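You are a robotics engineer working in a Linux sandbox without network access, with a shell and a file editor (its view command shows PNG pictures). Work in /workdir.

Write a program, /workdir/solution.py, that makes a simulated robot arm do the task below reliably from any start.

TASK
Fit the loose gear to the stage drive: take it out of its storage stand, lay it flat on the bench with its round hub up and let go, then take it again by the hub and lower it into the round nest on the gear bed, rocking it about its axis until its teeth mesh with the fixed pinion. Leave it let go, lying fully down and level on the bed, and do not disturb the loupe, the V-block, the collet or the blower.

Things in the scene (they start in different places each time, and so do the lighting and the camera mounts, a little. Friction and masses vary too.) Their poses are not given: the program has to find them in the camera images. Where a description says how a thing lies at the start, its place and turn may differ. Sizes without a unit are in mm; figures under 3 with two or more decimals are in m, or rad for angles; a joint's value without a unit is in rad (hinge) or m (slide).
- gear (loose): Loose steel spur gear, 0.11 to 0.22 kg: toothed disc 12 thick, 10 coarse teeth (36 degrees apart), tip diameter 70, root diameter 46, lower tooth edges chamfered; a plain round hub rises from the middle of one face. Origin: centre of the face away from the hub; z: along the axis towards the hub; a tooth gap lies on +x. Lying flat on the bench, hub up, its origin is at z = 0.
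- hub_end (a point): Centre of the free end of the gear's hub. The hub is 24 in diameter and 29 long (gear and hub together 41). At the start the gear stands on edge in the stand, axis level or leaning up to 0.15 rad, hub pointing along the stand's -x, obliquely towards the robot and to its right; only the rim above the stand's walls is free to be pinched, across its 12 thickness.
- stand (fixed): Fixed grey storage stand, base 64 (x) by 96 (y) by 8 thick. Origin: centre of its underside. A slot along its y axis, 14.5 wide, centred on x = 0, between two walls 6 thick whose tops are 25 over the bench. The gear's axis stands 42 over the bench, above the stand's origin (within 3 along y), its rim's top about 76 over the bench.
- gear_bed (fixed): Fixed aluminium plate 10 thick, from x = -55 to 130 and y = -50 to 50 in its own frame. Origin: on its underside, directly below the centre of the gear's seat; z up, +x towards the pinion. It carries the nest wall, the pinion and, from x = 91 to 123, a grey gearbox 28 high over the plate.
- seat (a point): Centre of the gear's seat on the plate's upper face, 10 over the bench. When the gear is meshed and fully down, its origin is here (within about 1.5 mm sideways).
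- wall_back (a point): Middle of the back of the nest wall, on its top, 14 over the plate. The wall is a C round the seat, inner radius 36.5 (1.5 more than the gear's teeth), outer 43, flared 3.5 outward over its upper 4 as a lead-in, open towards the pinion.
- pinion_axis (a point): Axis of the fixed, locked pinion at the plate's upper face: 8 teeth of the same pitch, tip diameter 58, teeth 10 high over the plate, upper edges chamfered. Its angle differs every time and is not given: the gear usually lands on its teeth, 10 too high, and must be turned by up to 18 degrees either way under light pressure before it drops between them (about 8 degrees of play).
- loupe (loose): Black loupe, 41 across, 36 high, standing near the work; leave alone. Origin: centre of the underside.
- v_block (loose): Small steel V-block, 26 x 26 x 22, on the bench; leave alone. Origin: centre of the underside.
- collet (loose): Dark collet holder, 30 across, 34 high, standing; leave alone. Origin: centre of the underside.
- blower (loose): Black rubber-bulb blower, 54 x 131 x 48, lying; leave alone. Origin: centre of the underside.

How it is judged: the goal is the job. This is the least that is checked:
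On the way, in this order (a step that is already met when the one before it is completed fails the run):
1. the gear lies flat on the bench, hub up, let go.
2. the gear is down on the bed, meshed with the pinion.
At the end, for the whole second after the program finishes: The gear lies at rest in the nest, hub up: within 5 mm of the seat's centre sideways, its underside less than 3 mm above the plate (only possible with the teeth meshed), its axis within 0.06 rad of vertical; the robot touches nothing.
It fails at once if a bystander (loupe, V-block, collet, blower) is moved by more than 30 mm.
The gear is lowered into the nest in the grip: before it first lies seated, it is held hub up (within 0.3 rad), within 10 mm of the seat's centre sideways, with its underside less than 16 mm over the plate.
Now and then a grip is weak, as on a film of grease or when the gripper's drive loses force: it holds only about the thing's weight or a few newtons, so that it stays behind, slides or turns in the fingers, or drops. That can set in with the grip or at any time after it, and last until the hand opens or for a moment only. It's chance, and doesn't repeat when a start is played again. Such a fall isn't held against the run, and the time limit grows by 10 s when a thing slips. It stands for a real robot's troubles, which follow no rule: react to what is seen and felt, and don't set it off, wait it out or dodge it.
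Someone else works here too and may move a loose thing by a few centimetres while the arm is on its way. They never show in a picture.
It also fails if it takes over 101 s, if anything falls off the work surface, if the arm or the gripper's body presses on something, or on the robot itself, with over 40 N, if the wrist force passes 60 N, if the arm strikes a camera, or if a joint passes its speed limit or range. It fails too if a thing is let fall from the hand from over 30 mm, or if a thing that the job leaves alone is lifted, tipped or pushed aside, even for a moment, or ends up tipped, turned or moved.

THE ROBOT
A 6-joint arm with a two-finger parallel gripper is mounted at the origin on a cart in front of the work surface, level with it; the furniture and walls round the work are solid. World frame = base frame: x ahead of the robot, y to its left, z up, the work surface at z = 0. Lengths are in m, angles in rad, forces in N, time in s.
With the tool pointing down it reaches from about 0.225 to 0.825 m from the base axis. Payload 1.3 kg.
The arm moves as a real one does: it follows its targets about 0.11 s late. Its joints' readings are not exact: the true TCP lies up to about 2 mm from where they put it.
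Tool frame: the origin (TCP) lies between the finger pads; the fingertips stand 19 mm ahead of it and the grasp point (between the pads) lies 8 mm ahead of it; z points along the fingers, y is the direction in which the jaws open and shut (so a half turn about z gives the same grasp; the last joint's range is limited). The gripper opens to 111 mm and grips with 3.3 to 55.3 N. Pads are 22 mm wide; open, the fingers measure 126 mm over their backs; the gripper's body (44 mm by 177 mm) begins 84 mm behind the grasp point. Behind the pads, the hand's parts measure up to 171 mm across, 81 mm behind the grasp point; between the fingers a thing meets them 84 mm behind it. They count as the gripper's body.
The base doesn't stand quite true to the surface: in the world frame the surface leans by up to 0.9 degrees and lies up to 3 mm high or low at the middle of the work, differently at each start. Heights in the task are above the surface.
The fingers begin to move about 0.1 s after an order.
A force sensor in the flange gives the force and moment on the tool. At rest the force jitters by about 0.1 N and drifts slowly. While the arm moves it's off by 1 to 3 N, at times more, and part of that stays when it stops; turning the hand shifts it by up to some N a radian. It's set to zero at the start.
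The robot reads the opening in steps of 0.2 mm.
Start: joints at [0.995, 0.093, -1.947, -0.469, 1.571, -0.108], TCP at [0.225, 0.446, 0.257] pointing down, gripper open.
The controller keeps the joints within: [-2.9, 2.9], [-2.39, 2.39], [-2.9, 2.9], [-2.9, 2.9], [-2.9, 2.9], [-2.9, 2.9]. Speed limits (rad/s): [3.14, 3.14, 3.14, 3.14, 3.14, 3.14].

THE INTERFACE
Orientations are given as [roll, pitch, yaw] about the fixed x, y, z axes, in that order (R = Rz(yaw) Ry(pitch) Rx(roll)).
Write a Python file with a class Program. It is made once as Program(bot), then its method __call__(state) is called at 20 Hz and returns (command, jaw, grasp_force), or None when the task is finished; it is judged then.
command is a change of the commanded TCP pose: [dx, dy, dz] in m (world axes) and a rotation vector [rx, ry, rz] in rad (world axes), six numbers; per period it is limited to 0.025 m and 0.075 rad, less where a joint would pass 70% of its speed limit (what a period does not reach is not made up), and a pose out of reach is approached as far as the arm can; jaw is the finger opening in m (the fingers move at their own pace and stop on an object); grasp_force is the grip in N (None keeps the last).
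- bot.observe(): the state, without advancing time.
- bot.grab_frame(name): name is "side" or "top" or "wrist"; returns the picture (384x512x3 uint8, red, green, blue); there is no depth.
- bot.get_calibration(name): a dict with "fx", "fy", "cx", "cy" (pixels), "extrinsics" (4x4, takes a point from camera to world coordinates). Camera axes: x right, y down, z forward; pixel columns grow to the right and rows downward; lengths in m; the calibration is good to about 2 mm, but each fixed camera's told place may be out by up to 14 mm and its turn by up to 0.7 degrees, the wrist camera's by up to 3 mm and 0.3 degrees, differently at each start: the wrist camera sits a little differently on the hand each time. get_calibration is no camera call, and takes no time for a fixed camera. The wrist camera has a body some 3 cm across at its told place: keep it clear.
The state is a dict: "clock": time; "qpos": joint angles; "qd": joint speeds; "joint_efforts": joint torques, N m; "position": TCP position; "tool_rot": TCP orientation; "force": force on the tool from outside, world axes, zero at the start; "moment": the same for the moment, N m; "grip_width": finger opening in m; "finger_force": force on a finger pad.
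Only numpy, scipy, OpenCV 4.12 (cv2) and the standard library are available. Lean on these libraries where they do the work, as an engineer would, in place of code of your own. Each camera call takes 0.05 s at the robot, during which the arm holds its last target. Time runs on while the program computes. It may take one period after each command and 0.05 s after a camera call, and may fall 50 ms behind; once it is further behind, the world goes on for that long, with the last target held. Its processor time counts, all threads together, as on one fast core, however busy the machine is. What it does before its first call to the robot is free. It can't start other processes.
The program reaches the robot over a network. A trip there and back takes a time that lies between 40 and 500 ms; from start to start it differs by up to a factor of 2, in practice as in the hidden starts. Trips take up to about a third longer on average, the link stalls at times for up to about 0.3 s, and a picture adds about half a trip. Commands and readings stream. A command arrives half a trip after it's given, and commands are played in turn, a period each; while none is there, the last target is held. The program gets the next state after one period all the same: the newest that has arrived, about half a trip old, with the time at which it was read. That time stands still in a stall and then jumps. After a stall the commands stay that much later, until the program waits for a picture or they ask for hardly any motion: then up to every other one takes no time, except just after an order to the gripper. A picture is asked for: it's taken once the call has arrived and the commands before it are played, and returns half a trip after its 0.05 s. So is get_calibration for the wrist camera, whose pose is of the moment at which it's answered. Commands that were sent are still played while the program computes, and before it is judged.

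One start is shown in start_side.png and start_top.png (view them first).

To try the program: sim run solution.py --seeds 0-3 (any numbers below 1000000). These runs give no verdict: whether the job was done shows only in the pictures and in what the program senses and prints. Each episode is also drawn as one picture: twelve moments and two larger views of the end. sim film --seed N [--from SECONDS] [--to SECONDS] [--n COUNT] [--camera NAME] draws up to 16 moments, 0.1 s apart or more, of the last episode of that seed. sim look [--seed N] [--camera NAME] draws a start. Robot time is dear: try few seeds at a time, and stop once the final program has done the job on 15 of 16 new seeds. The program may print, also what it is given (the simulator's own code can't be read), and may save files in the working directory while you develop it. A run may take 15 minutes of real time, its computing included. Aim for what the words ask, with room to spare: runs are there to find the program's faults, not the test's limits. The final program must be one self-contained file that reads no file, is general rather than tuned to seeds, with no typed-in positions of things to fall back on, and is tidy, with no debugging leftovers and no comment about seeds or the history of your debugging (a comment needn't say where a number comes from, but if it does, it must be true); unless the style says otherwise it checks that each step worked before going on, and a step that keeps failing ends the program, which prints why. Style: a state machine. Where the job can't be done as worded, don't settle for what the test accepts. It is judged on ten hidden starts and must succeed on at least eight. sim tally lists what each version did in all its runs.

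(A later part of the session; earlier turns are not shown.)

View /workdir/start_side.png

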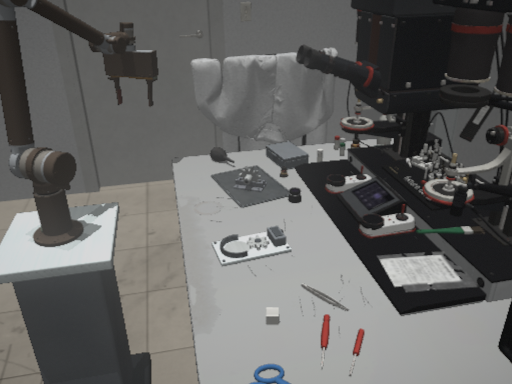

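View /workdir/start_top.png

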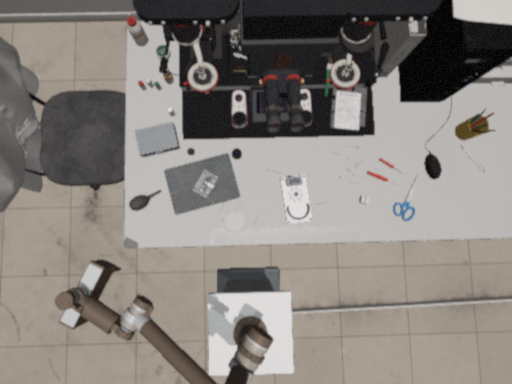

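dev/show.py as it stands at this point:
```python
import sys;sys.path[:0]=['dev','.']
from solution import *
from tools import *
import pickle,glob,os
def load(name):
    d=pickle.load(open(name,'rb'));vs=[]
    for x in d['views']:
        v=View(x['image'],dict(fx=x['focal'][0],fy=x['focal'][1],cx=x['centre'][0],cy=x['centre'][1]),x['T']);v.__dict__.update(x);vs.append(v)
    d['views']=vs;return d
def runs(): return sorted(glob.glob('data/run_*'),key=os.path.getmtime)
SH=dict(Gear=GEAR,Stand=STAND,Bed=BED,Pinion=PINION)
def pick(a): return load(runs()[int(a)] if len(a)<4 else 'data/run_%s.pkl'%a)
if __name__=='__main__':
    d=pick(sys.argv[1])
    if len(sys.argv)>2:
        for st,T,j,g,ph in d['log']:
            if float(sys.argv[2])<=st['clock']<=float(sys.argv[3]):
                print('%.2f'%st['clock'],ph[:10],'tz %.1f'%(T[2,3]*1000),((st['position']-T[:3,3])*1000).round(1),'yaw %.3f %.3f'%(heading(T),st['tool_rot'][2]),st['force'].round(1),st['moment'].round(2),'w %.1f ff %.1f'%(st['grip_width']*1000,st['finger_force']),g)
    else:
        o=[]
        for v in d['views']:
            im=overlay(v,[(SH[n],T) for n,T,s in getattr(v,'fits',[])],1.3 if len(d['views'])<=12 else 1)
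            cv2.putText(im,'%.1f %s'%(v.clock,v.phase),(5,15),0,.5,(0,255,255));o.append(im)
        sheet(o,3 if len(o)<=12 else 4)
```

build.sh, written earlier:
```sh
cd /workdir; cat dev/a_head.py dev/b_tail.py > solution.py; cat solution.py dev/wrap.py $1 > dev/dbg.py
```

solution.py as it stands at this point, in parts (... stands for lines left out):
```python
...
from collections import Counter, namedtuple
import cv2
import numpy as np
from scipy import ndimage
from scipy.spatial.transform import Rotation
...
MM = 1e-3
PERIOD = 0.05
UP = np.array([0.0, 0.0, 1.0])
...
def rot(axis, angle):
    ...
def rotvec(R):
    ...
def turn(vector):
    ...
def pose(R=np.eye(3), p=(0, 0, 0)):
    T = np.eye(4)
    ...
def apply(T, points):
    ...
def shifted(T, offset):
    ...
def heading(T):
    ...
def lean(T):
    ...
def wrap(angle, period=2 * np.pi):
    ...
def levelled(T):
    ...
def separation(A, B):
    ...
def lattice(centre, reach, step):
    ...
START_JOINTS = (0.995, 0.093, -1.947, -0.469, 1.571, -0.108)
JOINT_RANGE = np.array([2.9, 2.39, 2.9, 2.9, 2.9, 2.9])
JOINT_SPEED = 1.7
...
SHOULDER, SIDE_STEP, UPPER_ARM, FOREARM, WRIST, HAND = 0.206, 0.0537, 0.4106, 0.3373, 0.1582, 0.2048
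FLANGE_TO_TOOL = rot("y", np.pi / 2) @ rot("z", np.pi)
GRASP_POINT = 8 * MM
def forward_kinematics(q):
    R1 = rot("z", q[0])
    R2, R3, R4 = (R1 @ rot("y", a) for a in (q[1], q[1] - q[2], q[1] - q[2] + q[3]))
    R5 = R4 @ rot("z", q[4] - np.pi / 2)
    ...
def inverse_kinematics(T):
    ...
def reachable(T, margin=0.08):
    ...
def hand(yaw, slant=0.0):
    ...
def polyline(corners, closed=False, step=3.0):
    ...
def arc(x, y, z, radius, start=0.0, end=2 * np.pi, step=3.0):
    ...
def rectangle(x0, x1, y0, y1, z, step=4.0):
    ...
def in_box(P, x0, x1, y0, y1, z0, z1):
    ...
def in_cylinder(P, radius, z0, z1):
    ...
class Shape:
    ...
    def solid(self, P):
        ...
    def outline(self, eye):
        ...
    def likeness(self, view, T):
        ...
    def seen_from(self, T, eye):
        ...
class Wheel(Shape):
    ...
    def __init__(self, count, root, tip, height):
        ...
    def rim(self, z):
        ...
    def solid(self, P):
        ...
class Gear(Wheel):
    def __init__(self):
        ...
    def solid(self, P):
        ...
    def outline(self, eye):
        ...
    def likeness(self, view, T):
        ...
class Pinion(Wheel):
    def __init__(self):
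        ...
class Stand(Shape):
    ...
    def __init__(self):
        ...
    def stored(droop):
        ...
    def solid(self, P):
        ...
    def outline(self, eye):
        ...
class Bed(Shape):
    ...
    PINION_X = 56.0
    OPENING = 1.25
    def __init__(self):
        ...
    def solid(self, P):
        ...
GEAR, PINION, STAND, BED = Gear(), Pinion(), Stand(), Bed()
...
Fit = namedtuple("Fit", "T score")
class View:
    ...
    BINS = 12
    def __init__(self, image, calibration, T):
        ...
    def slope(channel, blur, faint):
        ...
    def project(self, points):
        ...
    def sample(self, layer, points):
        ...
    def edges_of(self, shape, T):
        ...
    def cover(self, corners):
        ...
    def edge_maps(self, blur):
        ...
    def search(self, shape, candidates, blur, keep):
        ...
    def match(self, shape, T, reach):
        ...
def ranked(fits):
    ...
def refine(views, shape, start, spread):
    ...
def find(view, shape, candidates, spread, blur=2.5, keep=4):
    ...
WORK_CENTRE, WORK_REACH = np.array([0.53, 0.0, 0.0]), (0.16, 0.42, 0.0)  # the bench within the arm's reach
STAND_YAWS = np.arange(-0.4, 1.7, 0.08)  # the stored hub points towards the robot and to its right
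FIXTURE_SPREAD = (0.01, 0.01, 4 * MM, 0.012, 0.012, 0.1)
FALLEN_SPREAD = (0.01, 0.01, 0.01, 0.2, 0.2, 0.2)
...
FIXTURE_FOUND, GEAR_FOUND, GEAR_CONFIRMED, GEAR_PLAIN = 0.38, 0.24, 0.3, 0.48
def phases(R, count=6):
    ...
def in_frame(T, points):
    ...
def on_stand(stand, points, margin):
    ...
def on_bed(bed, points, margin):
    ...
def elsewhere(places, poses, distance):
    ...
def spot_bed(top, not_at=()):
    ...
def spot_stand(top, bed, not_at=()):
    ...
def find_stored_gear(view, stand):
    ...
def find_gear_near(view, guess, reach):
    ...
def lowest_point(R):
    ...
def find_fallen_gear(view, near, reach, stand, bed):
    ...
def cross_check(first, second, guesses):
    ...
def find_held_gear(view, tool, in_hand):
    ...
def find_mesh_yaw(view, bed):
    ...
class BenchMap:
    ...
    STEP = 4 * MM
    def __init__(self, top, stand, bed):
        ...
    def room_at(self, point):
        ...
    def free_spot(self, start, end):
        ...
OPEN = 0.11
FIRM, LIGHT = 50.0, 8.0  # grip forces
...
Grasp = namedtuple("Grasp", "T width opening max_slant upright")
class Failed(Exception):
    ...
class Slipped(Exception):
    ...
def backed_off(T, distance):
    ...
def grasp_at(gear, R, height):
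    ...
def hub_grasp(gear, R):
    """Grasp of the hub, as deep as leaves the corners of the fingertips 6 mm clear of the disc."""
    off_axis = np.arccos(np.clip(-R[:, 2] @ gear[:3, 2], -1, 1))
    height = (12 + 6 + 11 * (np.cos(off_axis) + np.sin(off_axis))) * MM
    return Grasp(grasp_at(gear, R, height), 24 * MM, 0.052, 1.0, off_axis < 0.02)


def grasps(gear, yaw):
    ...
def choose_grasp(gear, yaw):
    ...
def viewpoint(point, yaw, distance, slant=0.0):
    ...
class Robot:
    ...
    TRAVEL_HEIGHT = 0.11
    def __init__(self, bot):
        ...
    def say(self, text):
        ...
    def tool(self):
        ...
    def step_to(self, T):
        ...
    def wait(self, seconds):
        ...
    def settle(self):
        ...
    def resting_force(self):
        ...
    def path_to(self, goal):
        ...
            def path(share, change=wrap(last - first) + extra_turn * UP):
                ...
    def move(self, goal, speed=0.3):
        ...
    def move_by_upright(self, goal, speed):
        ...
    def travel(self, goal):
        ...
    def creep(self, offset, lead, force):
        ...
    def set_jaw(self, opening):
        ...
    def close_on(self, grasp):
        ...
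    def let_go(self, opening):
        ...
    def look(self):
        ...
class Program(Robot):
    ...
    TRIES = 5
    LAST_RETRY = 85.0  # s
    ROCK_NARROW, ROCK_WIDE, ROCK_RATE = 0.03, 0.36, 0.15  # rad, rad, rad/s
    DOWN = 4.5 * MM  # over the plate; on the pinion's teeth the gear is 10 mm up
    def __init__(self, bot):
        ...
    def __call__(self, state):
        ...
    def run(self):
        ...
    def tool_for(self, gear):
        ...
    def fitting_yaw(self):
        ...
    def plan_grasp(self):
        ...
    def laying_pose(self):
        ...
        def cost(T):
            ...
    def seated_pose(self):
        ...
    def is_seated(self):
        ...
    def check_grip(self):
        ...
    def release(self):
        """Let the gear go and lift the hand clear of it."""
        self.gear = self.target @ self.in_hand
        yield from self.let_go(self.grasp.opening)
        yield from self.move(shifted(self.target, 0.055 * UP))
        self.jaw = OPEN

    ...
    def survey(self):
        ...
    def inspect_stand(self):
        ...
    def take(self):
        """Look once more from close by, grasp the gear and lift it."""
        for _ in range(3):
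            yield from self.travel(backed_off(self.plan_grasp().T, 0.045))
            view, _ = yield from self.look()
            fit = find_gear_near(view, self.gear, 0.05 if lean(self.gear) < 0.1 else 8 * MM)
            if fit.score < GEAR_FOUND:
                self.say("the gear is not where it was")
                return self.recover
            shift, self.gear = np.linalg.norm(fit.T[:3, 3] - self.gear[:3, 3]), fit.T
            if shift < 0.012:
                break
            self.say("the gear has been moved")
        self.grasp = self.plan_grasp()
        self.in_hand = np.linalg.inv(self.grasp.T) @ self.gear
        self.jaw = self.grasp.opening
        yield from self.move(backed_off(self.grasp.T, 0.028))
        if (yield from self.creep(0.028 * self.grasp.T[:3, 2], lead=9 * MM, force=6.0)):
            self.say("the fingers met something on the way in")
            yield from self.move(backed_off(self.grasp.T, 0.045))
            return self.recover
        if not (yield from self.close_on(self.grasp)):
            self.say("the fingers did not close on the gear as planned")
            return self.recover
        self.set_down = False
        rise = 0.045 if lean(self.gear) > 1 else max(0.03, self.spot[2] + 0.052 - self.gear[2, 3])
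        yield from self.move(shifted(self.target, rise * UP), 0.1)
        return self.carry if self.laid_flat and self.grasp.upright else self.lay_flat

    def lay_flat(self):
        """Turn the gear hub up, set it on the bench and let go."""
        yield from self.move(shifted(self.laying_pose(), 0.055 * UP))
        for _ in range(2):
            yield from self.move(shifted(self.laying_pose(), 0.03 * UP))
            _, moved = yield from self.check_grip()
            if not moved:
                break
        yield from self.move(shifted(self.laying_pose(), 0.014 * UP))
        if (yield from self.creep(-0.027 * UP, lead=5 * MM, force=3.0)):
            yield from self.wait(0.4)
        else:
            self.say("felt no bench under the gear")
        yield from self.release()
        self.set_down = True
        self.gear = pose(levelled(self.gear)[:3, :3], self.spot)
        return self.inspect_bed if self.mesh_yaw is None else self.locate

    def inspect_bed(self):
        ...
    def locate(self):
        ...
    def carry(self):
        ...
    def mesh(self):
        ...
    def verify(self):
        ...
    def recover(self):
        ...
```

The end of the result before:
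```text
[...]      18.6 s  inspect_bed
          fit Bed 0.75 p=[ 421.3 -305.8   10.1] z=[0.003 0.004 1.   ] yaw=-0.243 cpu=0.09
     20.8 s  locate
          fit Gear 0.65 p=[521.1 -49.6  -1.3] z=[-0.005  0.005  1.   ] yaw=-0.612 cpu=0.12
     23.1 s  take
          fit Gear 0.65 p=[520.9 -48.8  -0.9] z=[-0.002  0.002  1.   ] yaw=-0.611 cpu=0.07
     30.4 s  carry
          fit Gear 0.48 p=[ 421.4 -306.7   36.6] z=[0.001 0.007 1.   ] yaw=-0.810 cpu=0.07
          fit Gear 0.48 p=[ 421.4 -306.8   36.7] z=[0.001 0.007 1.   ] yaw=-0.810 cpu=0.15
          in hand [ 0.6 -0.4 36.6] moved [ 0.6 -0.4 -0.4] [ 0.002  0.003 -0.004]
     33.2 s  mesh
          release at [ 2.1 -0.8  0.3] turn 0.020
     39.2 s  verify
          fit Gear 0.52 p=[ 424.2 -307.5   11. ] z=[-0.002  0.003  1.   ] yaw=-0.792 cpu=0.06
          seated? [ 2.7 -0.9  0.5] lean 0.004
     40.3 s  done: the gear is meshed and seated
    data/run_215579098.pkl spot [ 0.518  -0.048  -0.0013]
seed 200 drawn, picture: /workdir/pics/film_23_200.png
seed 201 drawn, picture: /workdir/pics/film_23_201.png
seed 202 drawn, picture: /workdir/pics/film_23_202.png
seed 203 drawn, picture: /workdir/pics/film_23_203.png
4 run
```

```bash
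cd /workdir; python3 - <<'E'
import sys;sys.path[:0]=['dev','.']
from show import *
d=pick('215579098');F=np.array([l[0]['force'] for l in d['log']])
from scipy.ndimage import median_filter
e=np.linalg.norm(F-median_filter(F,(61,1)),axis=1);k=e.argmax()
for st,T,j,g,ph in d['log'][k-22:k+14]: print('%.2f'%st['clock'],ph,(T[:3,3]*1000).round(1),((st['position']-T[:3,3])*1000).round(1),st['force'].round(1),'w %.1f ff %.1f'%(st['grip_width']*1000,st['finger_force']),g)
print(np.linalg.norm(F,axis=1).max(),d['log'][np.linalg.norm(F,axis=1).argmax()][0]['clock'])
E
python3 dev/show.py 215579098
```

View /workdir/data/m.png

```text
37.43 mesh [ 421.3 -305.2   46. ] [ 1.3 -0.8  1.6] [2.3 4.1 3.5] w 23.0 ff 50.0 50.0
37.50 mesh [ 421.3 -305.2   45.9] [ 1.5 -0.9  1.6] [2.  4.8 5.9] w 23.0 ff 50.0 50.0
37.55 mesh [ 421.3 -305.2   45.9] [ 1.7 -1.   1.6] [2.1 4.8 6.3] w 23.0 ff 50.0 50.0
37.59 mesh [ 421.3 -305.2   45.9] [ 1.7 -1.1  1.6] [2.3 4.4 5.8] w 23.0 ff 50.0 50.0
37.61 mesh [ 421.3 -305.2   46. ] [ 1.7 -1.1  1.6] [2.3 4.5 5.5] w 23.0 ff 50.0 50.0
37.70 mesh [ 421.3 -305.2   45.9] [ 1.7 -1.1  1.6] [2.4 4.4 5.6] w 23.0 ff 50.0 50.0
37.73 mesh [ 421.3 -305.2   46. ] [ 1.7 -1.1  1.6] [2.9 4.  4.9] w 23.0 ff 50.0 50.0
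37.77 mesh [ 421.3 -305.2   46.1] [ 1.7 -1.1  1.4] [3.2 3.7 4.5] w 23.0 ff 50.0 50.0
37.80 mesh [ 421.3 -305.2   46.6] [ 1.7 -1.1  0.9] [3.3 4.  4.4] w 23.0 ff 50.0 50.0
37.85 mesh [ 421.3 -305.2   47.1] [ 1.7 -1.1  0.4] [3.1 4.  4.5] w 23.0 ff 50.0 50.0
37.94 mesh [ 421.3 -305.2   47.6] [ 1.7 -1.2 -0.1] [4.  3.3 4.8] w 23.0 ff 50.0 50.0
37.99 mesh [ 421.3 -305.2   47.8] [ 1.7 -1.2 -0.2] [4.2 3.  4.8] w 23.0 ff 50.0 50.0
38.05 mesh [ 421.3 -305.2   47.8] [ 1.7 -1.1 -0.3] [4.3 2.9 5.4] w 23.0 ff 50.0 8.0
38.09 mesh [ 421.3 -305.2   47.8] [ 1.7 -1.1 -0.2] [4.6 2.8 5.6] w 23.0 ff 50.0 8.0
38.16 mesh [ 421.3 -305.2   47.8] [ 1.6 -1.1 -0.2] [4.1 2.9 6.3] w 23.0 ff 50.0 8.0
38.20 mesh [ 421.3 -305.2   47.8] [ 1.6 -1.  -0.3] [4.2 3.  6.5] w 23.0 ff 50.0 8.0
38.25 mesh [ 421.3 -305.2   47.8] [ 1.5 -1.  -0.3] [4.4 2.7 7. ] w 23.0 ff 50.0 8.0
38.29 mesh [ 421.3 -305.2   47.8] [ 1.4 -1.  -0.4] [4.9 2.6 6.4] w 23.8 ff 8.0 8.0
38.35 mesh [ 421.3 -305.2   47.8] [ 1.4 -0.9 -0.4] [5.  2.7 6.7] w 23.8 ff 8.0 8.0
38.40 mesh [ 421.3 -305.2   47.8] [-0.5  0.5 -2.6] [-2.5  7.6 16.5] w 27.3 ff 11.3 8.0
38.42 mesh [ 421.3 -305.2   47.8] [-1.4  0.5 -2.4] [ 2.2  3.9 -0. ] w 30.1 ff 0.5 8.0
38.48 mesh [ 421.3 -305.2   47.8] [-2.9  0.  -2.5] [-7.9 11.5 19.2] w 38.4 ff 10.2 8.0
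38.53 mesh [ 421.3 -305.2   47.8] [-4.7  0.5 -2.4] [-11.1  13.2  21.1] w 42.4 ff 11.0 8.0
38.59 mesh [ 421.3 -305.2   47.8] [-4.9  0.6 -2.3] [-11.   13.3  20.6] w 42.8 ff 10.7 8.0
38.66 mesh [ 421.3 -305.2   47.8] [-5.1  0.6 -2.3] [-10.4  13.2  20.4] w 43.2 ff 10.6 8.0
38.70 mesh [ 421.3 -305.2   47.8] [-5.1  0.6 -2.3] [-10.6  13.1  20.2] w 43.2 ff 10.5 8.0
38.75 mesh [ 421.3 -305.2   47.8] [-5.1  0.6 -2.3] [-10.6  13.2  20.2] w 43.4 ff 10.6 8.0
38.80 mesh [ 421.3 -305.2   50.8] [-5.1  0.6 -5.4] [-10.7  13.1  20.2] w 43.4 ff 10.5 8.0
38.85 mesh [ 421.3 -305.2   58.7] [ -5.2   0.6 -13.3] [-10.6  13.3  20.3] w 43.4 ff 10.6 8.0
38.89 mesh [ 421.3 -305.2   69.4] [ -5.2   0.6 -24. ] [-10.3  13.4  20.3] w 43.4 ff 10.5 8.0
38.94 mesh [ 421.3 -305.2   81.1] [ -5.2   0.6 -35.7] [-10.7  13.4  20.4] w 43.4 ff 10.6 8.0
39.00 mesh [ 421.3 -305.2   91.9] [ -5.2   0.6 -46.4] [-10.1  12.8  20.3] w 43.4 ff 10.5 8.0
39.05 mesh [ 421.3 -305.2   99.7] [ -6.5   0.9 -54.1] [-10.   12.1  17.3] w 46.3 ff 9.2 8.0
39.11 mesh [ 421.3 -305.2  102.8] [ -5.3   2.2 -55.8] [ 6.3  0.6 -1.7] w 50.3 ff 0.0 8.0
39.16 verify [ 421.3 -305.2  102.8] [ -6.3   5.9 -52. ] [ 3.2  4.  -2.3] w 51.3 ff 0.0 8.0
39.17 verify [ 421.3 -305.2  102.8] [ -6.6   6.  -51. ] [ 3.4  4.  -2.6] w 51.5 ff 0.0 8.0
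27.28858837614787 38.5333
```

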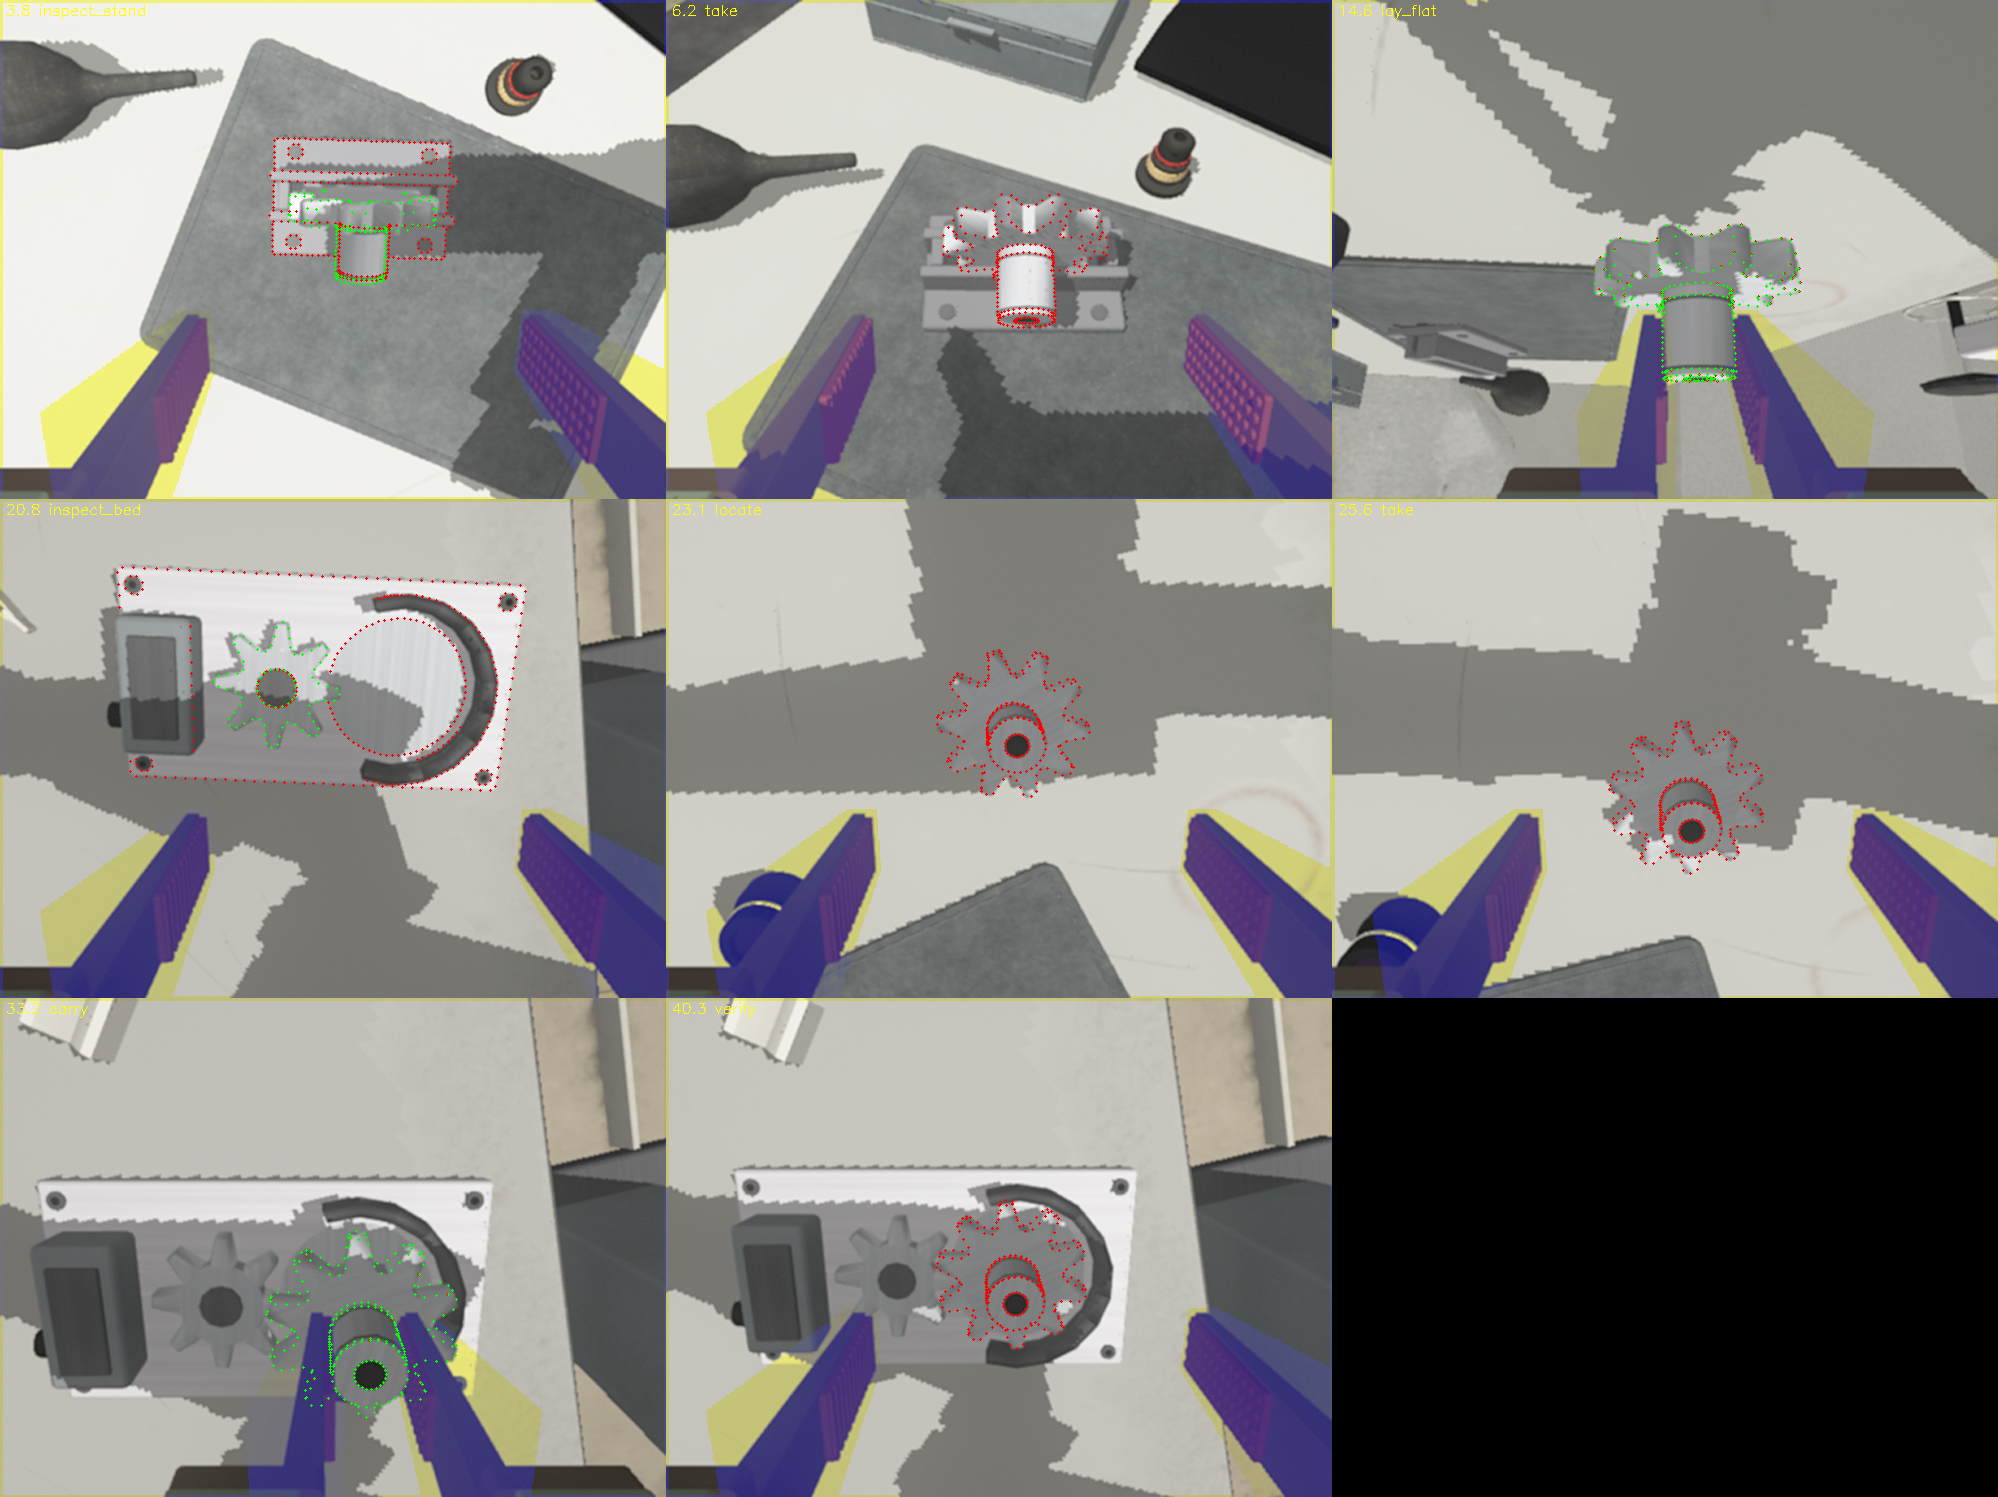

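```bash
cd /workdir; python3 - <<'E'
s=open('/workdir/dev/b_tail.py').read()
s=s.replace('''        """Let the gear go and lift the hand clear of it."""
        self.gear = self.target @ self.in_hand
''','''        """Let the gear go and lift the hand clear of it."""
        self.gear = self.target @ self.in_hand
        yield from self.move(shifted(self.target, 2 * MM * UP))  # ease off, or the hand springs down as it opens
        yield from self.wait(0.4)
''')
s=s.replace('''        if (yield from self.creep(-0.027 * UP, lead=5 * MM, force=3.0)):
            yield from self.wait(0.4)
        else:
''','''        if not (yield from self.creep(-0.027 * UP, lead=5 * MM, force=3.0)):
''')
s=s.replace("fingertips 6 mm clear","fingertips 8 mm clear").replace("(12 + 6 + 11","(12 + 8 + 11")
s=s.replace("""        yield from self.move(backed_off(self.grasp.T, 0.028))
        if (yield from self.creep(0.028 *""","""        yield from self.move(backed_off(self.grasp.T, 0.027))
        if (yield from self.creep(0.027 *""")
open('/workdir/dev/b_tail.py','w').write(s)
E
sh dev/build.sh; wc solution.py; awk 'length>120{print FILENAME": "FNR": "length}' solution.py; sed -n '/^# -* finding the things/,$p' solution.py | head -330
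```

```bash
cd /workdir; sed -n '/^class Program/,$p' solution.py
```

```text
 1149  6907 54241 solution.py
solution.py: 551: 122
solution.py: 659: 121
# ------------------------------------------------------------------------------ finding the things

WORK_CENTRE, WORK_REACH = np.array([0.53, 0.0, 0.0]), (0.16, 0.42, 0.0)  # the bench within the arm's reach
STAND_YAWS = np.arange(-0.4, 1.7, 0.08)  # the stored hub points towards the robot and to its right
FIXTURE_SPREAD = (0.01, 0.01, 4 * MM, 0.012, 0.012, 0.1)
FALLEN_SPREAD = (0.01, 0.01, 0.01, 0.2, 0.2, 0.2)
# Least scores: for a fixture, for the gear where it is expected, for a lost gear in two pictures, beyond doubt.
FIXTURE_FOUND, GEAR_FOUND, GEAR_CONFIRMED, GEAR_PLAIN = 0.38, 0.24, 0.3, 0.48


def phases(R, count=6):
    """Orientations of the gear that differ only in how the teeth lie."""
    return [R @ rot("z", a) for a in np.arange(count) * GEAR.pitch / count]


def in_frame(T, points):
    """World points in a fixture's own frame, in mm."""
    return apply(np.linalg.inv(T), points) / MM


def on_stand(stand, points, margin):
    """Which points are over the stand, or within `margin` mm of it."""
    return (np.abs(in_frame(stand, points)[..., :2]) < np.array([32, 48]) + margin).all(-1)


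def on_bed(bed, points, margin):
    return (np.abs(in_frame(bed, points)[..., :2] - (37.5, 0)) < np.array([92.5, 50]) + margin).all(-1)


def elsewhere(places, poses, distance):
    for T in poses:
        places = places[np.linalg.norm(places[:, :2] - T[:2, 3], axis=1) > distance]
    return places


def spot_bed(top, not_at=()):
    places = elsewhere(lattice(WORK_CENTRE + 10 * MM * UP, WORK_REACH, 5 * MM), not_at, 0.05)
    return top.search(BED, [(rot("z", a), places) for a in np.arange(-1.6, 1.61, 0.1)], 1.0, 1)[0].T


def spot_stand(top, bed, not_at=()):
    """From above, the stand is too small for its edges to be told apart: it is the patch most full of detail."""
    places = elsewhere(lattice(WORK_CENTRE, WORK_REACH, 4 * MM), not_at, 0.06)
    places = places[~on_bed(bed, places, 35)]
    grey = top.image.astype(np.float32).mean(2) + 15
    corners = np.sqrt(np.abs(cv2.cornerMinEigenVal(grey, 3))) / cv2.blur(grey, (11, 11))
    detail = cv2.GaussianBlur(np.minimum(corners, 0.03), (0, 0), 5)
    return pose(rot("z", STAND_YAWS.mean()), places[top.sample(detail, places + 0.02 * UP).argmax()])


def find_stored_gear(view, stand):
    candidates = []
    for droop in (-0.12, 0.0, 0.12):
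        stored = stand @ STAND.stored(droop)
        places = stored[:3, 3] + lattice(0, (MM, 3 * MM, 0), MM) @ stand[:3, :3].T
        candidates += [(R, places) for R in phases(stored[:3, :3])]
    return find(view, GEAR, candidates, (2 * MM, 2 * MM, MM, 0.04, 0.04, 0.03), blur=1.5)


def find_gear_near(view, guess, reach):
    """The gear, lying about as guessed, up to `reach` to the side."""
    places = lattice(guess[:3, 3], (reach, reach, 0), 2 * MM)
    depth = 6 * MM if lean(guess) < 0.5 else 1.5 * MM  # seen edge-on, its size says little about its distance
    return find(view, GEAR, [(R, places) for R in phases(guess[:3, :3])], (5 * MM, 5 * MM, depth, 0.04, 0.04, 0.04))


def lowest_point(R):
    """Height of the gear's lowest point over its origin."""
    up, aside = R[2, 2], np.hypot(R[0, 2], R[1, 2])
    return min(-35 * aside + min(0, 12 * up), 41 * up - 12 * aside) * MM


def find_fallen_gear(view, near, reach, stand, bed):
    """Likely poses of the gear within `reach` of a point on the bench, best first.

    On the open bench it can only lie flat, on rim and hub, or on its hub's end. By a fixture it can lie any way.
    """
    places = lattice(near, (reach, reach, 0), 3.5 * MM)
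    places = places[np.linalg.norm(places - near, axis=1) < reach]
    propped = on_stand(stand, places, 25) | on_bed(bed, places, 35)
    candidates = []
    for group, tilts in ((places[~propped], (0, 2.2, np.pi)),
                         (places[propped] + 0.01 * UP, (*np.linspace(0, 2.42, 12), np.pi))):
        for tilt in tilts if len(group) else ():
            for yaw in np.linspace(0, 2 * np.pi, max(1, round(26 * np.sin(tilt))), endpoint=False):
                R = rot("z", yaw) @ rot("y", tilt)
                candidates += [(turned, group - lowest_point(R) * UP) for turned in phases(R, 3)]
    return ranked(refine([view], GEAR, rough.T, FALLEN_SPREAD) for rough in view.search(GEAR, candidates, 2.5, 40))


def cross_check(first, second, guesses):
    """The gear's pose that fits two pictures best, from guesses that fit the first."""
    fits = []
    for guess in guesses:
        sight = guess.T[:3, 3] - first.eye
        line = guess.T[:3, 3] + np.linspace(-0.1, 0.1, 31)[:, None] * sight
        rough = second.search(GEAR, [(guess.T[:3, :3], line)], 3.0, 1)[0]
        fits.append(refine([first, second], GEAR, rough.T, FALLEN_SPREAD))
    return ranked(fits)[0]


def find_held_gear(view, tool, in_hand):
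    """The gear between the fingers: where it was taken, unless it has clearly slid or swung."""
    expected, axes = tool @ in_hand, tool[:3, :3]
    spread = (3 * MM,) * 3 + (0.05,) * 3
    places = expected[:3, 3] + lattice(0, (4 * MM,) * 3, 2 * MM) @ axes.T
    kept = find(view, GEAR, [(expected[:3, :3], some) for some in np.array_split(places, 5)], spread, keep=5)
    grasp_point, candidates = apply(tool, GRASP_POINT * UP), []
    for swing in np.arange(-1.2, 1.21, 0.15):
        swung = turn(swing * axes[:, 1])
        places = grasp_point + swung @ (expected[:3, 3] - grasp_point) + lattice(0, (0.02, 2 * MM, 0.02), 2 * MM) @ axes.T
        candidates += [(R, places) for R in phases(swung @ expected[:3, :3], 4)]
    moved = find(view, GEAR, candidates, (4 * MM,) * 3 + (0.1,) * 3, keep=6)
    return moved if moved.score > 1.15 * kept.score else kept


def find_mesh_yaw(view, bed):
    """The heading at which the gear's teeth fit between the pinion's."""
    axis = apply(bed, [(BED.PINION_X * MM, 0, 0)])
    candidates = [(bed[:3, :3] @ rot("z", a), axis) for a in np.arange(12) * PINION.pitch / 12]
    pinion = find(view, PINION, candidates, (MM, MM, 0.3 * MM, 1e-3, 1e-3, 0.1), blur=1.5, keep=2)
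    # The pinion's tooth nearest the seat is this far off the line of centres; a gap must face it.
    off_line = wrap(heading(pinion.T) - heading(bed) - PINION.pitch / 2, PINION.pitch)
    return heading(bed) - off_line * GEAR.pitch / PINION.pitch


class BenchMap:
    """How far each place is from anything that is not bare bench in the top picture."""

    STEP = 4 * MM

    def __init__(self, top, stand, bed):
        reach = (WORK_REACH[0] + 0.1, WORK_REACH[1], 0)
        self.places = lattice(WORK_CENTRE, reach, self.STEP).reshape(2 * round(reach[0] / self.STEP) + 1, -1, 3)
        self.inner = np.abs(self.places[..., 0] - WORK_CENTRE[0]) < 0.7 * WORK_REACH[0]  # well in from the edge
        colours = top.sample(top.image, self.places).astype(float)
        taken = np.abs(colours / np.median(colours[self.inner], axis=0) - 1).max(-1) > 0.16
        taken |= on_stand(stand, self.places, 8) | on_bed(bed, self.places, 5)
        self.room = ndimage.distance_transform_edt(~taken) * self.STEP

    def room_at(self, point):
        index = np.round((point[:2] - self.places[0, 0, :2]) / self.STEP).astype(int)
        return self.room[tuple(np.clip(index, 0, np.array(self.room.shape) - 1))]

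    def free_spot(self, start, end):
        """A roomy place on the way from one point to another."""
        way = np.linalg.norm(self.places - start, axis=-1) + 0.7 * np.linalg.norm(self.places - end, axis=-1)
        merit = np.minimum(self.room, 0.095) - 0.1 * way
        merit[~self.inner | (np.linalg.norm(self.places, axis=-1) > 0.56)] = -np.inf
        best = np.unravel_index(merit.argmax(), merit.shape)
        if self.room[best] < 0.05:
            raise Failed("there is no free place on the bench to lay the gear down")
        return np.r_[self.places[best][:2], start[2]]


# ---------------------------------------------------------------------------------------- grasps

OPEN = 0.11
FIRM, LIGHT = 50.0, 8.0  # grip forces

# Tool pose; the gear's width between the pads; the opening on the way in; the most the hand may slant
# when it sets the gear down, to keep its camera clear of the bench; whether it is along the gear's axis.
Grasp = namedtuple("Grasp", "T width opening max_slant upright")


class Failed(Exception):
    """The job cannot go on."""


class Slipped(Exception):
    """The gear is no longer held."""


def backed_off(T, distance):
    return shifted(T, -distance * T[:3, 2])


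def grasp_at(gear, R, height):
    """Tool pose of orientation R with the grasp point on the gear's axis, `height` from its origin."""
    return pose(R, gear[:3, 3] + height * gear[:3, 2] - GRASP_POINT * R[:, 2])


def hub_grasp(gear, R):
    """Grasp of the hub, as deep as leaves the corners of the fingertips 8 mm clear of the disc."""
    off_axis = np.arccos(np.clip(-R[:, 2] @ gear[:3, 2], -1, 1))
    height = (12 + 8 + 11 * (np.cos(off_axis) + np.sin(off_axis))) * MM
    return Grasp(grasp_at(gear, R, height), 24 * MM, 0.052, 1.0, off_axis < 0.02)


def grasps(gear, yaw):
    """Grasps for the gear as it lies, best first. `yaw` is the hand's wished-for yaw over an upright gear."""
    tilt, axis = lean(gear), gear[:3, 2]
    if tilt < 0.5:
        tip = gear[:3, :3] @ levelled(gear)[:3, :3].T
        for teeth in (0, 1, -1, 2, -2, 3, -3):
            yield hub_grasp(gear, tip @ hand(yaw + teeth * GEAR.pitch))
    for slant in np.arange(min(0.8, tilt), -0.01, -0.05):
        for flip in (rot("z", 0), rot("z", np.pi)):
            if tilt < 1.85:
                if tilt - slant < 1.25:
                    yield hub_grasp(gear, hand(np.arctan2(-axis[1], -axis[0]), slant) @ flip)
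                continue
            # Hub down: only the rim is free. Pinch it across a level pair of opposite teeth.
            teeth = [gear[:3, :3] @ R[:, 0] for R in GEAR.teeth]
            facing = np.arctan2(-axis[1], -axis[0]) if tilt < 2.9 else np.arctan2(gear[1, 3], gear[0, 3])
            across = max(teeth, key=lambda tooth: tooth @ hand(facing)[:, 1])
            R = hand(np.arctan2(across[0], -across[1]), slant) @ flip
            yield Grasp(grasp_at(gear, R, 6 * MM), 69 * MM, 0.095, 0.88, False)


def choose_grasp(gear, yaw):
    for grasp in grasps(gear, yaw):
        if reachable(grasp.T) and reachable(backed_off(grasp.T, 0.045)):
            return grasp
    raise Failed("the gear lies where the hand cannot take it")


def viewpoint(point, yaw, distance, slant=0.0):
    """Tool pose that puts a point `distance` ahead of the fingers, a little towards the camera, slanted if it can be."""
    for less in np.arange(0, 1, 0.1):
        R = hand(yaw, slant - less)
        T = pose(R, point - distance * R[:, 2] - 0.25 * distance * R[:, 0])
        if reachable(T):
            return T
    raise Failed(f"the camera cannot be brought over {point.round(3)}")


# ----------------------------------------------------------------------------------- the program


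class Robot:
    """Motions and sensing. The methods that take time are generators of commands."""

    TRAVEL_HEIGHT = 0.11

    def __init__(self, bot):
        self.bot, self.state = bot, None
        self.target = forward_kinematics(START_JOINTS)
        self.jaw, self.grip = OPEN, LIGHT
        self.held_width = None  # the opening to expect while the gear is held
        self.wrist_calibration = self.camera_mount = None

    def say(self, text):
        print(f"{self.state['clock']:5.1f} s  {text}")

    def tool(self):
        return pose(rot("xyz", self.state["tool_rot"]), self.state["position"])

    def step_to(self, T):
        command = np.r_[T[:3, 3] - self.target[:3, 3], rotvec(T[:3, :3] @ self.target[:3, :3].T)]
        self.target = T
        yield command
        if self.held_width and self.state["grip_width"] < 0.6 * self.held_width:
            raise Slipped("the fingers have closed")

    def wait(self, seconds):
        for _ in range(round(seconds / PERIOD)):
            yield from self.step_to(self.target)

    def settle(self):
        """Wait until the arm has arrived and is still."""
        for _ in range(round(1.8 / PERIOD)):
            yield from self.wait(PERIOD)
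            distance, angle = separation(self.tool(), self.target)
            if distance < 1.5 * MM and angle < 0.015 and np.abs(self.state["qd"]).max() < 0.015:
                return

    def resting_force(self):
        readings = []
        for _ in range(4):
            yield from self.wait(PERIOD)
            readings.append(self.state["force"])
        return np.mean(readings, axis=0)

    def path_to(self, goal):
        """The straight way to a goal, as a function of the share gone.

        Yaw and slant change evenly, so that the jaws stay level; the yaw goes the way round that the joints allow.
        """
        start = self.target
        first, last = (Rotation.from_matrix(T[:3, :3]).as_euler("xyz") for T in (start, goal))
        for extra_turn in (0, 2 * np.pi, -2 * np.pi):
            def path(share, change=wrap(last - first) + extra_turn * UP):
                return pose(rot("xyz", first + share * change), start[:3, 3] + share * (goal - start)[:3, 3])

            poses = [path(share) for share in np.linspace(0, 1, 21)]
            if all(reachable(T, margin=0.01) for T in poses):
                if np.abs(np.diff([inverse_kinematics(T) for T in poses], axis=0)).max() < 1:
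                    return path
        return None

    def move(self, goal, speed=0.3):
        """Move smoothly to a pose, slowly enough for the controller to follow every command in full."""
        path, pieces = self.path_to(goal), 12
        if path is None:
            yield from self.move_by_upright(goal, speed)
            return
        poses = [path(share) for share in np.linspace(0, 1, pieces + 1)]
        distance, angle = pieces * np.max([separation(*pair) for pair in zip(poses, poses[1:])], axis=0)
        joint_turn = pieces * np.abs(np.diff([inverse_kinematics(T) for T in poses], axis=0)).max()
        seconds = 1.5 * max(distance / speed, angle / 1.3, joint_turn / JOINT_SPEED, 0.9 * np.sqrt(distance), 0.15)
        count = int(np.ceil(seconds / PERIOD))
        for share in np.arange(1, count + 1) / count:
            yield from self.step_to(path(share * share * (3 - 2 * share)))

    def move_by_upright(self, goal, speed):
        """Stand the hand upright before turning it, for when a joint's limit bars turning it aslant."""
        height = max(self.target[2, 3], goal[2, 3], self.TRAVEL_HEIGHT)
        for T in (*(pose(hand(heading(end)), (*end[:2, 3], height)) for end in (self.target, goal)), goal):
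            if self.path_to(T) is None:
                raise Failed(f"the pose at {goal[:3, 3].round(3)} is out of reach")
            yield from self.move(T, speed)

    def travel(self, goal):
        """Move to a pose by way of a height at which nothing on the bench is in the way."""
        distance, angle = separation(goal, self.target)
        if np.linalg.norm(goal[:2, 3] - self.target[:2, 3]) > 0.06 or angle > 0.7:
            if self.target[2, 3] < self.TRAVEL_HEIGHT - 0.015:
                yield from self.move(shifted(self.target, (self.TRAVEL_HEIGHT - self.target[2, 3]) * UP))
            if goal[2, 3] < self.TRAVEL_HEIGHT - 0.035:
                yield from self.move(shifted(goal, (self.TRAVEL_HEIGHT - goal[2, 3]) * UP))
        yield from self.move(goal)

    def creep(self, offset, lead, force):
        """Shift by an offset, or until something pushes back with `force`; return whether it did.

        The target never runs more than `lead` ahead of the readings, which bounds the force whatever the delay.
        """
        yield from self.settle()
        rest, start = (yield from self.resting_force()), self.target
```

```text
class Program(Robot):
    """survey > inspect_stand > take > lay_flat > inspect_bed > locate > take > carry > mesh > verify.

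    Whenever the gear is not where it should be, `recover` finds it again and leads back to `take`.
    """

    TRIES = 5
    LAST_RETRY = 85.0  # s
    ROCK_NARROW, ROCK_WIDE, ROCK_RATE = 0.03, 0.36, 0.15  # rad, rad, rad/s
    DOWN = 4.5 * MM  # over the plate; on the pinion's teeth the gear is 10 mm up

    def __init__(self, bot):
        super().__init__(bot)
        self.top = self.bench = self.spot = None
        self.stand = self.bed = self.mesh_yaw = None
        self.not_stand, self.not_bed = [], []  # places that the wrist camera has ruled out
        self.gear = None  # its last known pose
        self.grasp = self.in_hand = None  # the grasp in use, and the gear's pose in the tool frame
        self.set_down = self.laid_flat = self.lowered = False
        self.commands = self.run()

    def __call__(self, state):
        self.state = state
        command = next(self.commands, None)
        return None if command is None else (command, self.jaw, self.grip)

    def run(self):
        state, visits = self.survey, Counter()
        try:
            while state is not None:
                visits[state] += 1
                if visits[state] > self.TRIES + (state == self.take):
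                    raise Failed(f"step '{state.__name__}' keeps failing")
                self.say(state.__name__)
                try:
                    state = yield from state()
                except Slipped as slip:
                    self.say(f"slip: {slip}")
                    self.gear, self.held_width = self.tool() @ self.in_hand, None
                    state = self.recover
            self.say("done: the gear is meshed and seated")
        except Failed as failure:
            self.say(f"giving up: {failure}")

    # ---- helpers

    def tool_for(self, gear):
        return gear @ np.linalg.inv(self.in_hand)

    def fitting_yaw(self):
        """Yaw of the hand over the nest: jaws in line with the pinion, whose push then cannot swing the gear."""
        yaws = heading(self.bed) + np.array([-1, 1]) * np.pi / 2
        return min(yaws, key=lambda yaw: abs(inverse_kinematics(pose(hand(yaw), self.bed[:3, 3]))[5]))

    def plan_grasp(self):
        if not self.laid_flat:
            return choose_grasp(self.gear, np.arctan2(self.gear[1, 3], self.gear[0, 3]))
        return choose_grasp(self.gear, self.fitting_yaw() + wrap(heading(self.gear) - self.mesh_yaw, GEAR.pitch))

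    def laying_pose(self):
        """Tool pose that sets the held gear on the free spot, as flat as the hand's slant allows.

        Of the ways to turn the hand, it takes one with little travel and with the camera, if low, over bare bench.
        """
        R = self.tool_for(levelled(self.target @ self.in_hand))[:3, :3]
        excess = np.pi - lean(R) - self.grasp.max_slant
        if excess > 0:
            hinge = np.cross(R[:, 2], -UP)
            R = turn(excess * hinge / np.linalg.norm(hinge)) @ R
        gear, now = R @ self.in_hand[:3, :3], inverse_kinematics(self.target)
        options = [self.tool_for(pose(rot("z", spin) @ gear, self.spot - lowest_point(gear) * UP))
                   for spin in np.arange(24) * np.pi / 12]
        options = [T for T in options if reachable(T, 0.2) and reachable(shifted(T, 0.06 * UP), 0.2)
                   and backed_off(T, HAND)[0, 3] < WORK_CENTRE[0] + WORK_REACH[0]]
        if not options:
            raise Failed("the hand cannot lay the gear down")

        def cost(T):
            camera = (T @ self.camera_mount)[:3, 3]
            crowding = max(0.055 - self.bench.room_at(camera), 0) if camera[2] < 0.085 else 0
            return np.linalg.norm(inverse_kinematics(T) - now) + 60 * crowding

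        return min(options, key=cost)

    def seated_pose(self):
        """Pose of the gear in mesh, with the hand as near its fitting yaw as the teeth allow."""
        yaw = heading(pose(hand(self.fitting_yaw())) @ self.in_hand)
        yaw += wrap(self.mesh_yaw - yaw, GEAR.pitch)
        return self.bed @ pose(rot("z", yaw - heading(self.bed)))

    def is_seated(self):
        offset = in_frame(self.bed, self.gear[:3, 3])
        return np.hypot(*offset[:2]) < 4.5 and offset[2] < 4.0 and lean(np.linalg.inv(self.bed) @ self.gear) < 0.07

    def check_grip(self):
        """Measure how the gear lies between the fingers. Return the picture and whether the gear has moved."""
        view, tool = yield from self.look()
        fit = find_held_gear(view, tool, self.in_hand)
        if fit.score < 0.7 * GEAR_FOUND:
            self.say("the gear is hard to see in the hand; going by where it was taken")
            return view, False
        before, self.in_hand = self.in_hand, np.linalg.inv(tool) @ fit.T
        distance = np.linalg.norm(before[:3, 3] - self.in_hand[:3, 3])
        moved = distance > 9 * MM or lean(np.linalg.inv(before) @ self.in_hand) > 0.2
        if moved:
            self.say("slip: the gear has moved in the fingers")
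        return view, moved

    def release(self):
        """Let the gear go and lift the hand clear of it."""
        self.gear = self.target @ self.in_hand
        yield from self.move(shifted(self.target, 2 * MM * UP))  # ease off, or the hand springs down as it opens
        yield from self.wait(0.4)
        yield from self.let_go(self.grasp.opening)
        yield from self.move(shifted(self.target, 0.055 * UP))
        self.jaw = OPEN

    # ---- the states

    def survey(self):
        """Find the bed and the stand roughly, in the top picture."""
        calibration = self.bot.get_calibration("top")
        self.top = View(self.bot.grab_frame("top"), calibration, np.array(calibration["extrinsics"]))
        self.bed = spot_bed(self.top)
        self.stand = spot_stand(self.top, self.bed)
        yield from self.wait(PERIOD)
        return self.inspect_stand

    def inspect_stand(self):
        """Measure the stand and the gear in it, and choose where to lay the gear."""
        yield from self.travel(viewpoint(self.stand[:3, 3], heading(self.stand), 0.14, 0.2))
        view, _ = yield from self.look()
        places = lattice(self.stand[:3, 3], (0.066, 0.066, 0), 3 * MM)
        stand = find(view, STAND, [(rot("z", a), places) for a in STAND_YAWS], FIXTURE_SPREAD)
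        if stand.score < FIXTURE_FOUND:
            self.say("the stand is not here")
            self.not_stand.append(self.stand)
            self.stand = spot_stand(self.top, self.bed, self.not_stand)
            return self.inspect_stand
        self.stand = stand.T
        self.bench = BenchMap(self.top, self.stand, self.bed)
        self.spot = self.bench.free_spot(self.stand[:3, 3], self.bed[:3, 3])
        self.gear, score = find_stored_gear(view, self.stand)
        return self.take if score > GEAR_FOUND else self.recover

    def take(self):
        """Look once more from close by, grasp the gear and lift it."""
        for _ in range(3):
            yield from self.travel(backed_off(self.plan_grasp().T, 0.045))
            view, _ = yield from self.look()
            fit = find_gear_near(view, self.gear, 0.05 if lean(self.gear) < 0.1 else 8 * MM)
            if fit.score < GEAR_FOUND:
                self.say("the gear is not where it was")
                return self.recover
            shift, self.gear = np.linalg.norm(fit.T[:3, 3] - self.gear[:3, 3]), fit.T
            if shift < 0.012:
                break
            self.say("the gear has been moved")
        self.grasp = self.plan_grasp()
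        self.in_hand = np.linalg.inv(self.grasp.T) @ self.gear
        self.jaw = self.grasp.opening
        yield from self.move(backed_off(self.grasp.T, 0.027))
        if (yield from self.creep(0.027 * self.grasp.T[:3, 2], lead=9 * MM, force=6.0)):
            self.say("the fingers met something on the way in")
            yield from self.move(backed_off(self.grasp.T, 0.045))
            return self.recover
        if not (yield from self.close_on(self.grasp)):
            self.say("the fingers did not close on the gear as planned")
            return self.recover
        self.set_down = False
        rise = 0.045 if lean(self.gear) > 1 else max(0.03, self.spot[2] + 0.052 - self.gear[2, 3])
        yield from self.move(shifted(self.target, rise * UP), 0.1)
        return self.carry if self.laid_flat and self.grasp.upright else self.lay_flat

    def lay_flat(self):
        """Turn the gear hub up, set it on the bench and let go."""
        yield from self.move(shifted(self.laying_pose(), 0.055 * UP))
        for _ in range(2):
            yield from self.move(shifted(self.laying_pose(), 0.03 * UP))
            _, moved = yield from self.check_grip()
            if not moved:
                break
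        yield from self.move(shifted(self.laying_pose(), 0.014 * UP))
        if not (yield from self.creep(-0.027 * UP, lead=5 * MM, force=3.0)):
            self.say("felt no bench under the gear")
        yield from self.release()
        self.set_down = True
        self.gear = pose(levelled(self.gear)[:3, :3], self.spot)
        return self.inspect_bed if self.mesh_yaw is None else self.locate

    def inspect_bed(self):
        """Measure the bed and the pinion's turn, with the hand turned as it will be over the nest."""
        yield from self.travel(viewpoint(apply(self.bed, (0.025, 0, 0)), self.fitting_yaw(), 0.1))
        view, _ = yield from self.look()
        places = lattice(self.bed[:3, 3], (0.045, 0.045, 0), 2.5 * MM)
        candidates = [(rot("z", heading(self.bed) + a), places) for a in np.arange(-0.2, 0.21, 0.04)]
        bed = find(view, BED, candidates, FIXTURE_SPREAD)
        if bed.score < FIXTURE_FOUND:
            self.say("the bed is not here")
            self.not_bed.append(self.bed)
            self.bed = spot_bed(self.top, self.not_bed)
            return self.inspect_bed
        self.bed, self.mesh_yaw = bed.T, find_mesh_yaw(view, bed.T)
        return self.locate

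    def locate(self):
        """Check that the gear lies flat on the bench, and find out just where."""
        yield from self.travel(viewpoint(self.gear[:3, 3], self.fitting_yaw(), 0.1))
        view, _ = yield from self.look()
        fit = find_gear_near(view, self.gear, 0.07)
        if fit.score < GEAR_FOUND or lean(fit.T) > 0.1:
            self.say("the gear does not lie flat where it was put")
            return self.recover
        self.gear, self.laid_flat = fit.T, True
        self.spot[2] = self.gear[2, 3]
        return self.take

    def carry(self):
        """Bring the gear over the nest and measure it against the bed in one picture."""
        yield from self.move(self.tool_for(shifted(self.seated_pose(), 0.042 * UP)), 0.25)
        yield from self.move(self.tool_for(shifted(self.seated_pose(), 0.026 * UP)))
        view, moved = yield from self.check_grip()
        bed = refine([view], BED, self.bed, (2 * MM, 2 * MM, 2 * MM, 0.004, 0.004, 0.01))
        if bed.score > FIXTURE_FOUND:
            self.bed = bed.T
        if moved and lean(self.target @ self.in_hand) > 0.25:
            yield from self.move(shifted(self.target, 0.03 * UP))
            return self.lay_flat
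        return self.mesh

    def mesh(self):
        """Lower the gear under light pressure, rocking it: a little while it sinks, ever wider while it is stuck."""
        seated, height = self.seated_pose(), 0.018
        yield from self.move(self.tool_for(shifted(seated, height * UP)))
        yield from self.settle()
        rest_force, rest_twist = (yield from self.resting_force()), self.state["moment"][2]
        angle, way, middle, span = 0.0, 1, 0.0, self.ROCK_NARROW
        lowest, sank_at, stuck = height, self.state["clock"], False
        while lowest > -5 * MM:
            gear = np.linalg.inv(seated) @ self.tool() @ self.in_hand
            pressing = self.state["force"][2] - rest_force[2] > 1.8
            if gear[2, 3] < lowest - 0.4 * MM:
                lowest, sank_at = gear[2, 3], self.state["clock"]
            halted = self.state["clock"] - sank_at
            self.lowered |= lowest < 0.013
            if pressing and lowest < self.DOWN and halted > 0.6 or halted > 16:
                break
            if stuck and not (pressing and halted > 0.4):
                # It has begun to drop. The readings lag, so go back to the angle at which it did.
                angle = middle = heading(gear)
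                span = self.ROCK_NARROW
            stuck = pressing and halted > 0.4 and lowest > self.DOWN
            teeth_resist = way * (self.state["moment"][2] - rest_twist) < -0.4
            if way * (angle - middle) > span or teeth_resist:
                way = -way
                if stuck and not teeth_resist:
                    span = min(span + 0.11, self.ROCK_WIDE)
            angle += way * self.ROCK_RATE * PERIOD
            height = max(height - 7 * MM * PERIOD, gear[2, 3] - (1.6 if pressing else 3.0) * MM)
            yield from self.step_to(self.tool_for(shifted(seated @ pose(rot("z", angle)), height * UP)))
        if lowest > self.DOWN:
            self.say("the gear has not dropped into mesh")
        yield from self.move(self.tool_for(shifted(seated @ pose(rot("z", heading(gear))), lowest * UP)))
        yield from self.release()
        return self.verify

    def verify(self):
        """Check in a picture that the gear lies fully down in the nest."""
        view, _ = yield from self.look()
        bed = refine([view], BED, self.bed, (2 * MM, 2 * MM, 2 * MM, 0.004, 0.004, 0.01))
        if bed.score > FIXTURE_FOUND:
            self.bed = bed.T
        self.gear, score = find_gear_near(view, self.gear, 0.01)
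        if score > GEAR_PLAIN and self.is_seated():
            return None
        self.say("the gear is not seen to be seated")
        if self.state["clock"] > self.LAST_RETRY:
            raise Failed("there is no time for another try")
        return self.recover

    def recover(self):
        """Open the hand and find the gear again, however it lies; unless it is plainly hub up, in two pictures."""
        near = np.r_[self.gear[:2, 3], self.spot[2]]
        yield from self.let_go(self.grasp.opening if self.grasp else OPEN)
        if self.target[2, 3] < self.TRAVEL_HEIGHT:
            yield from self.move(shifted(self.target, (self.TRAVEL_HEIGHT - self.target[2, 3]) * UP))
        self.jaw, yaw = OPEN, np.arctan2(near[1], near[0])
        for turned, distance, reach in ((0.0, 0.16, 0.11), (0.5, 0.2, 0.18)):
            yield from self.travel(viewpoint(near, yaw + turned, distance, 0.2))
            first, _ = yield from self.look()
            guesses = find_fallen_gear(first, near, reach, self.stand, self.bed)[:10]
            fit = guesses[0]
            if fit.score > GEAR_PLAIN and lean(fit.T) < 0.5:
                break
            yield from self.travel(viewpoint(fit.T[:3, 3], yaw, 0.12, 0.65))
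            second, _ = yield from self.look()
            fit = cross_check(first, second, guesses)
            if fit.score > GEAR_CONFIRMED:
                break
        else:
            raise Failed("the gear is nowhere to be seen")
        self.gear = fit.T
        if self.lowered and self.is_seated():
            return None
        self.laid_flat |= self.set_down and lean(self.gear) < 0.1 and self.gear[2, 3] < self.spot[2] + 7 * MM
        return self.take
```

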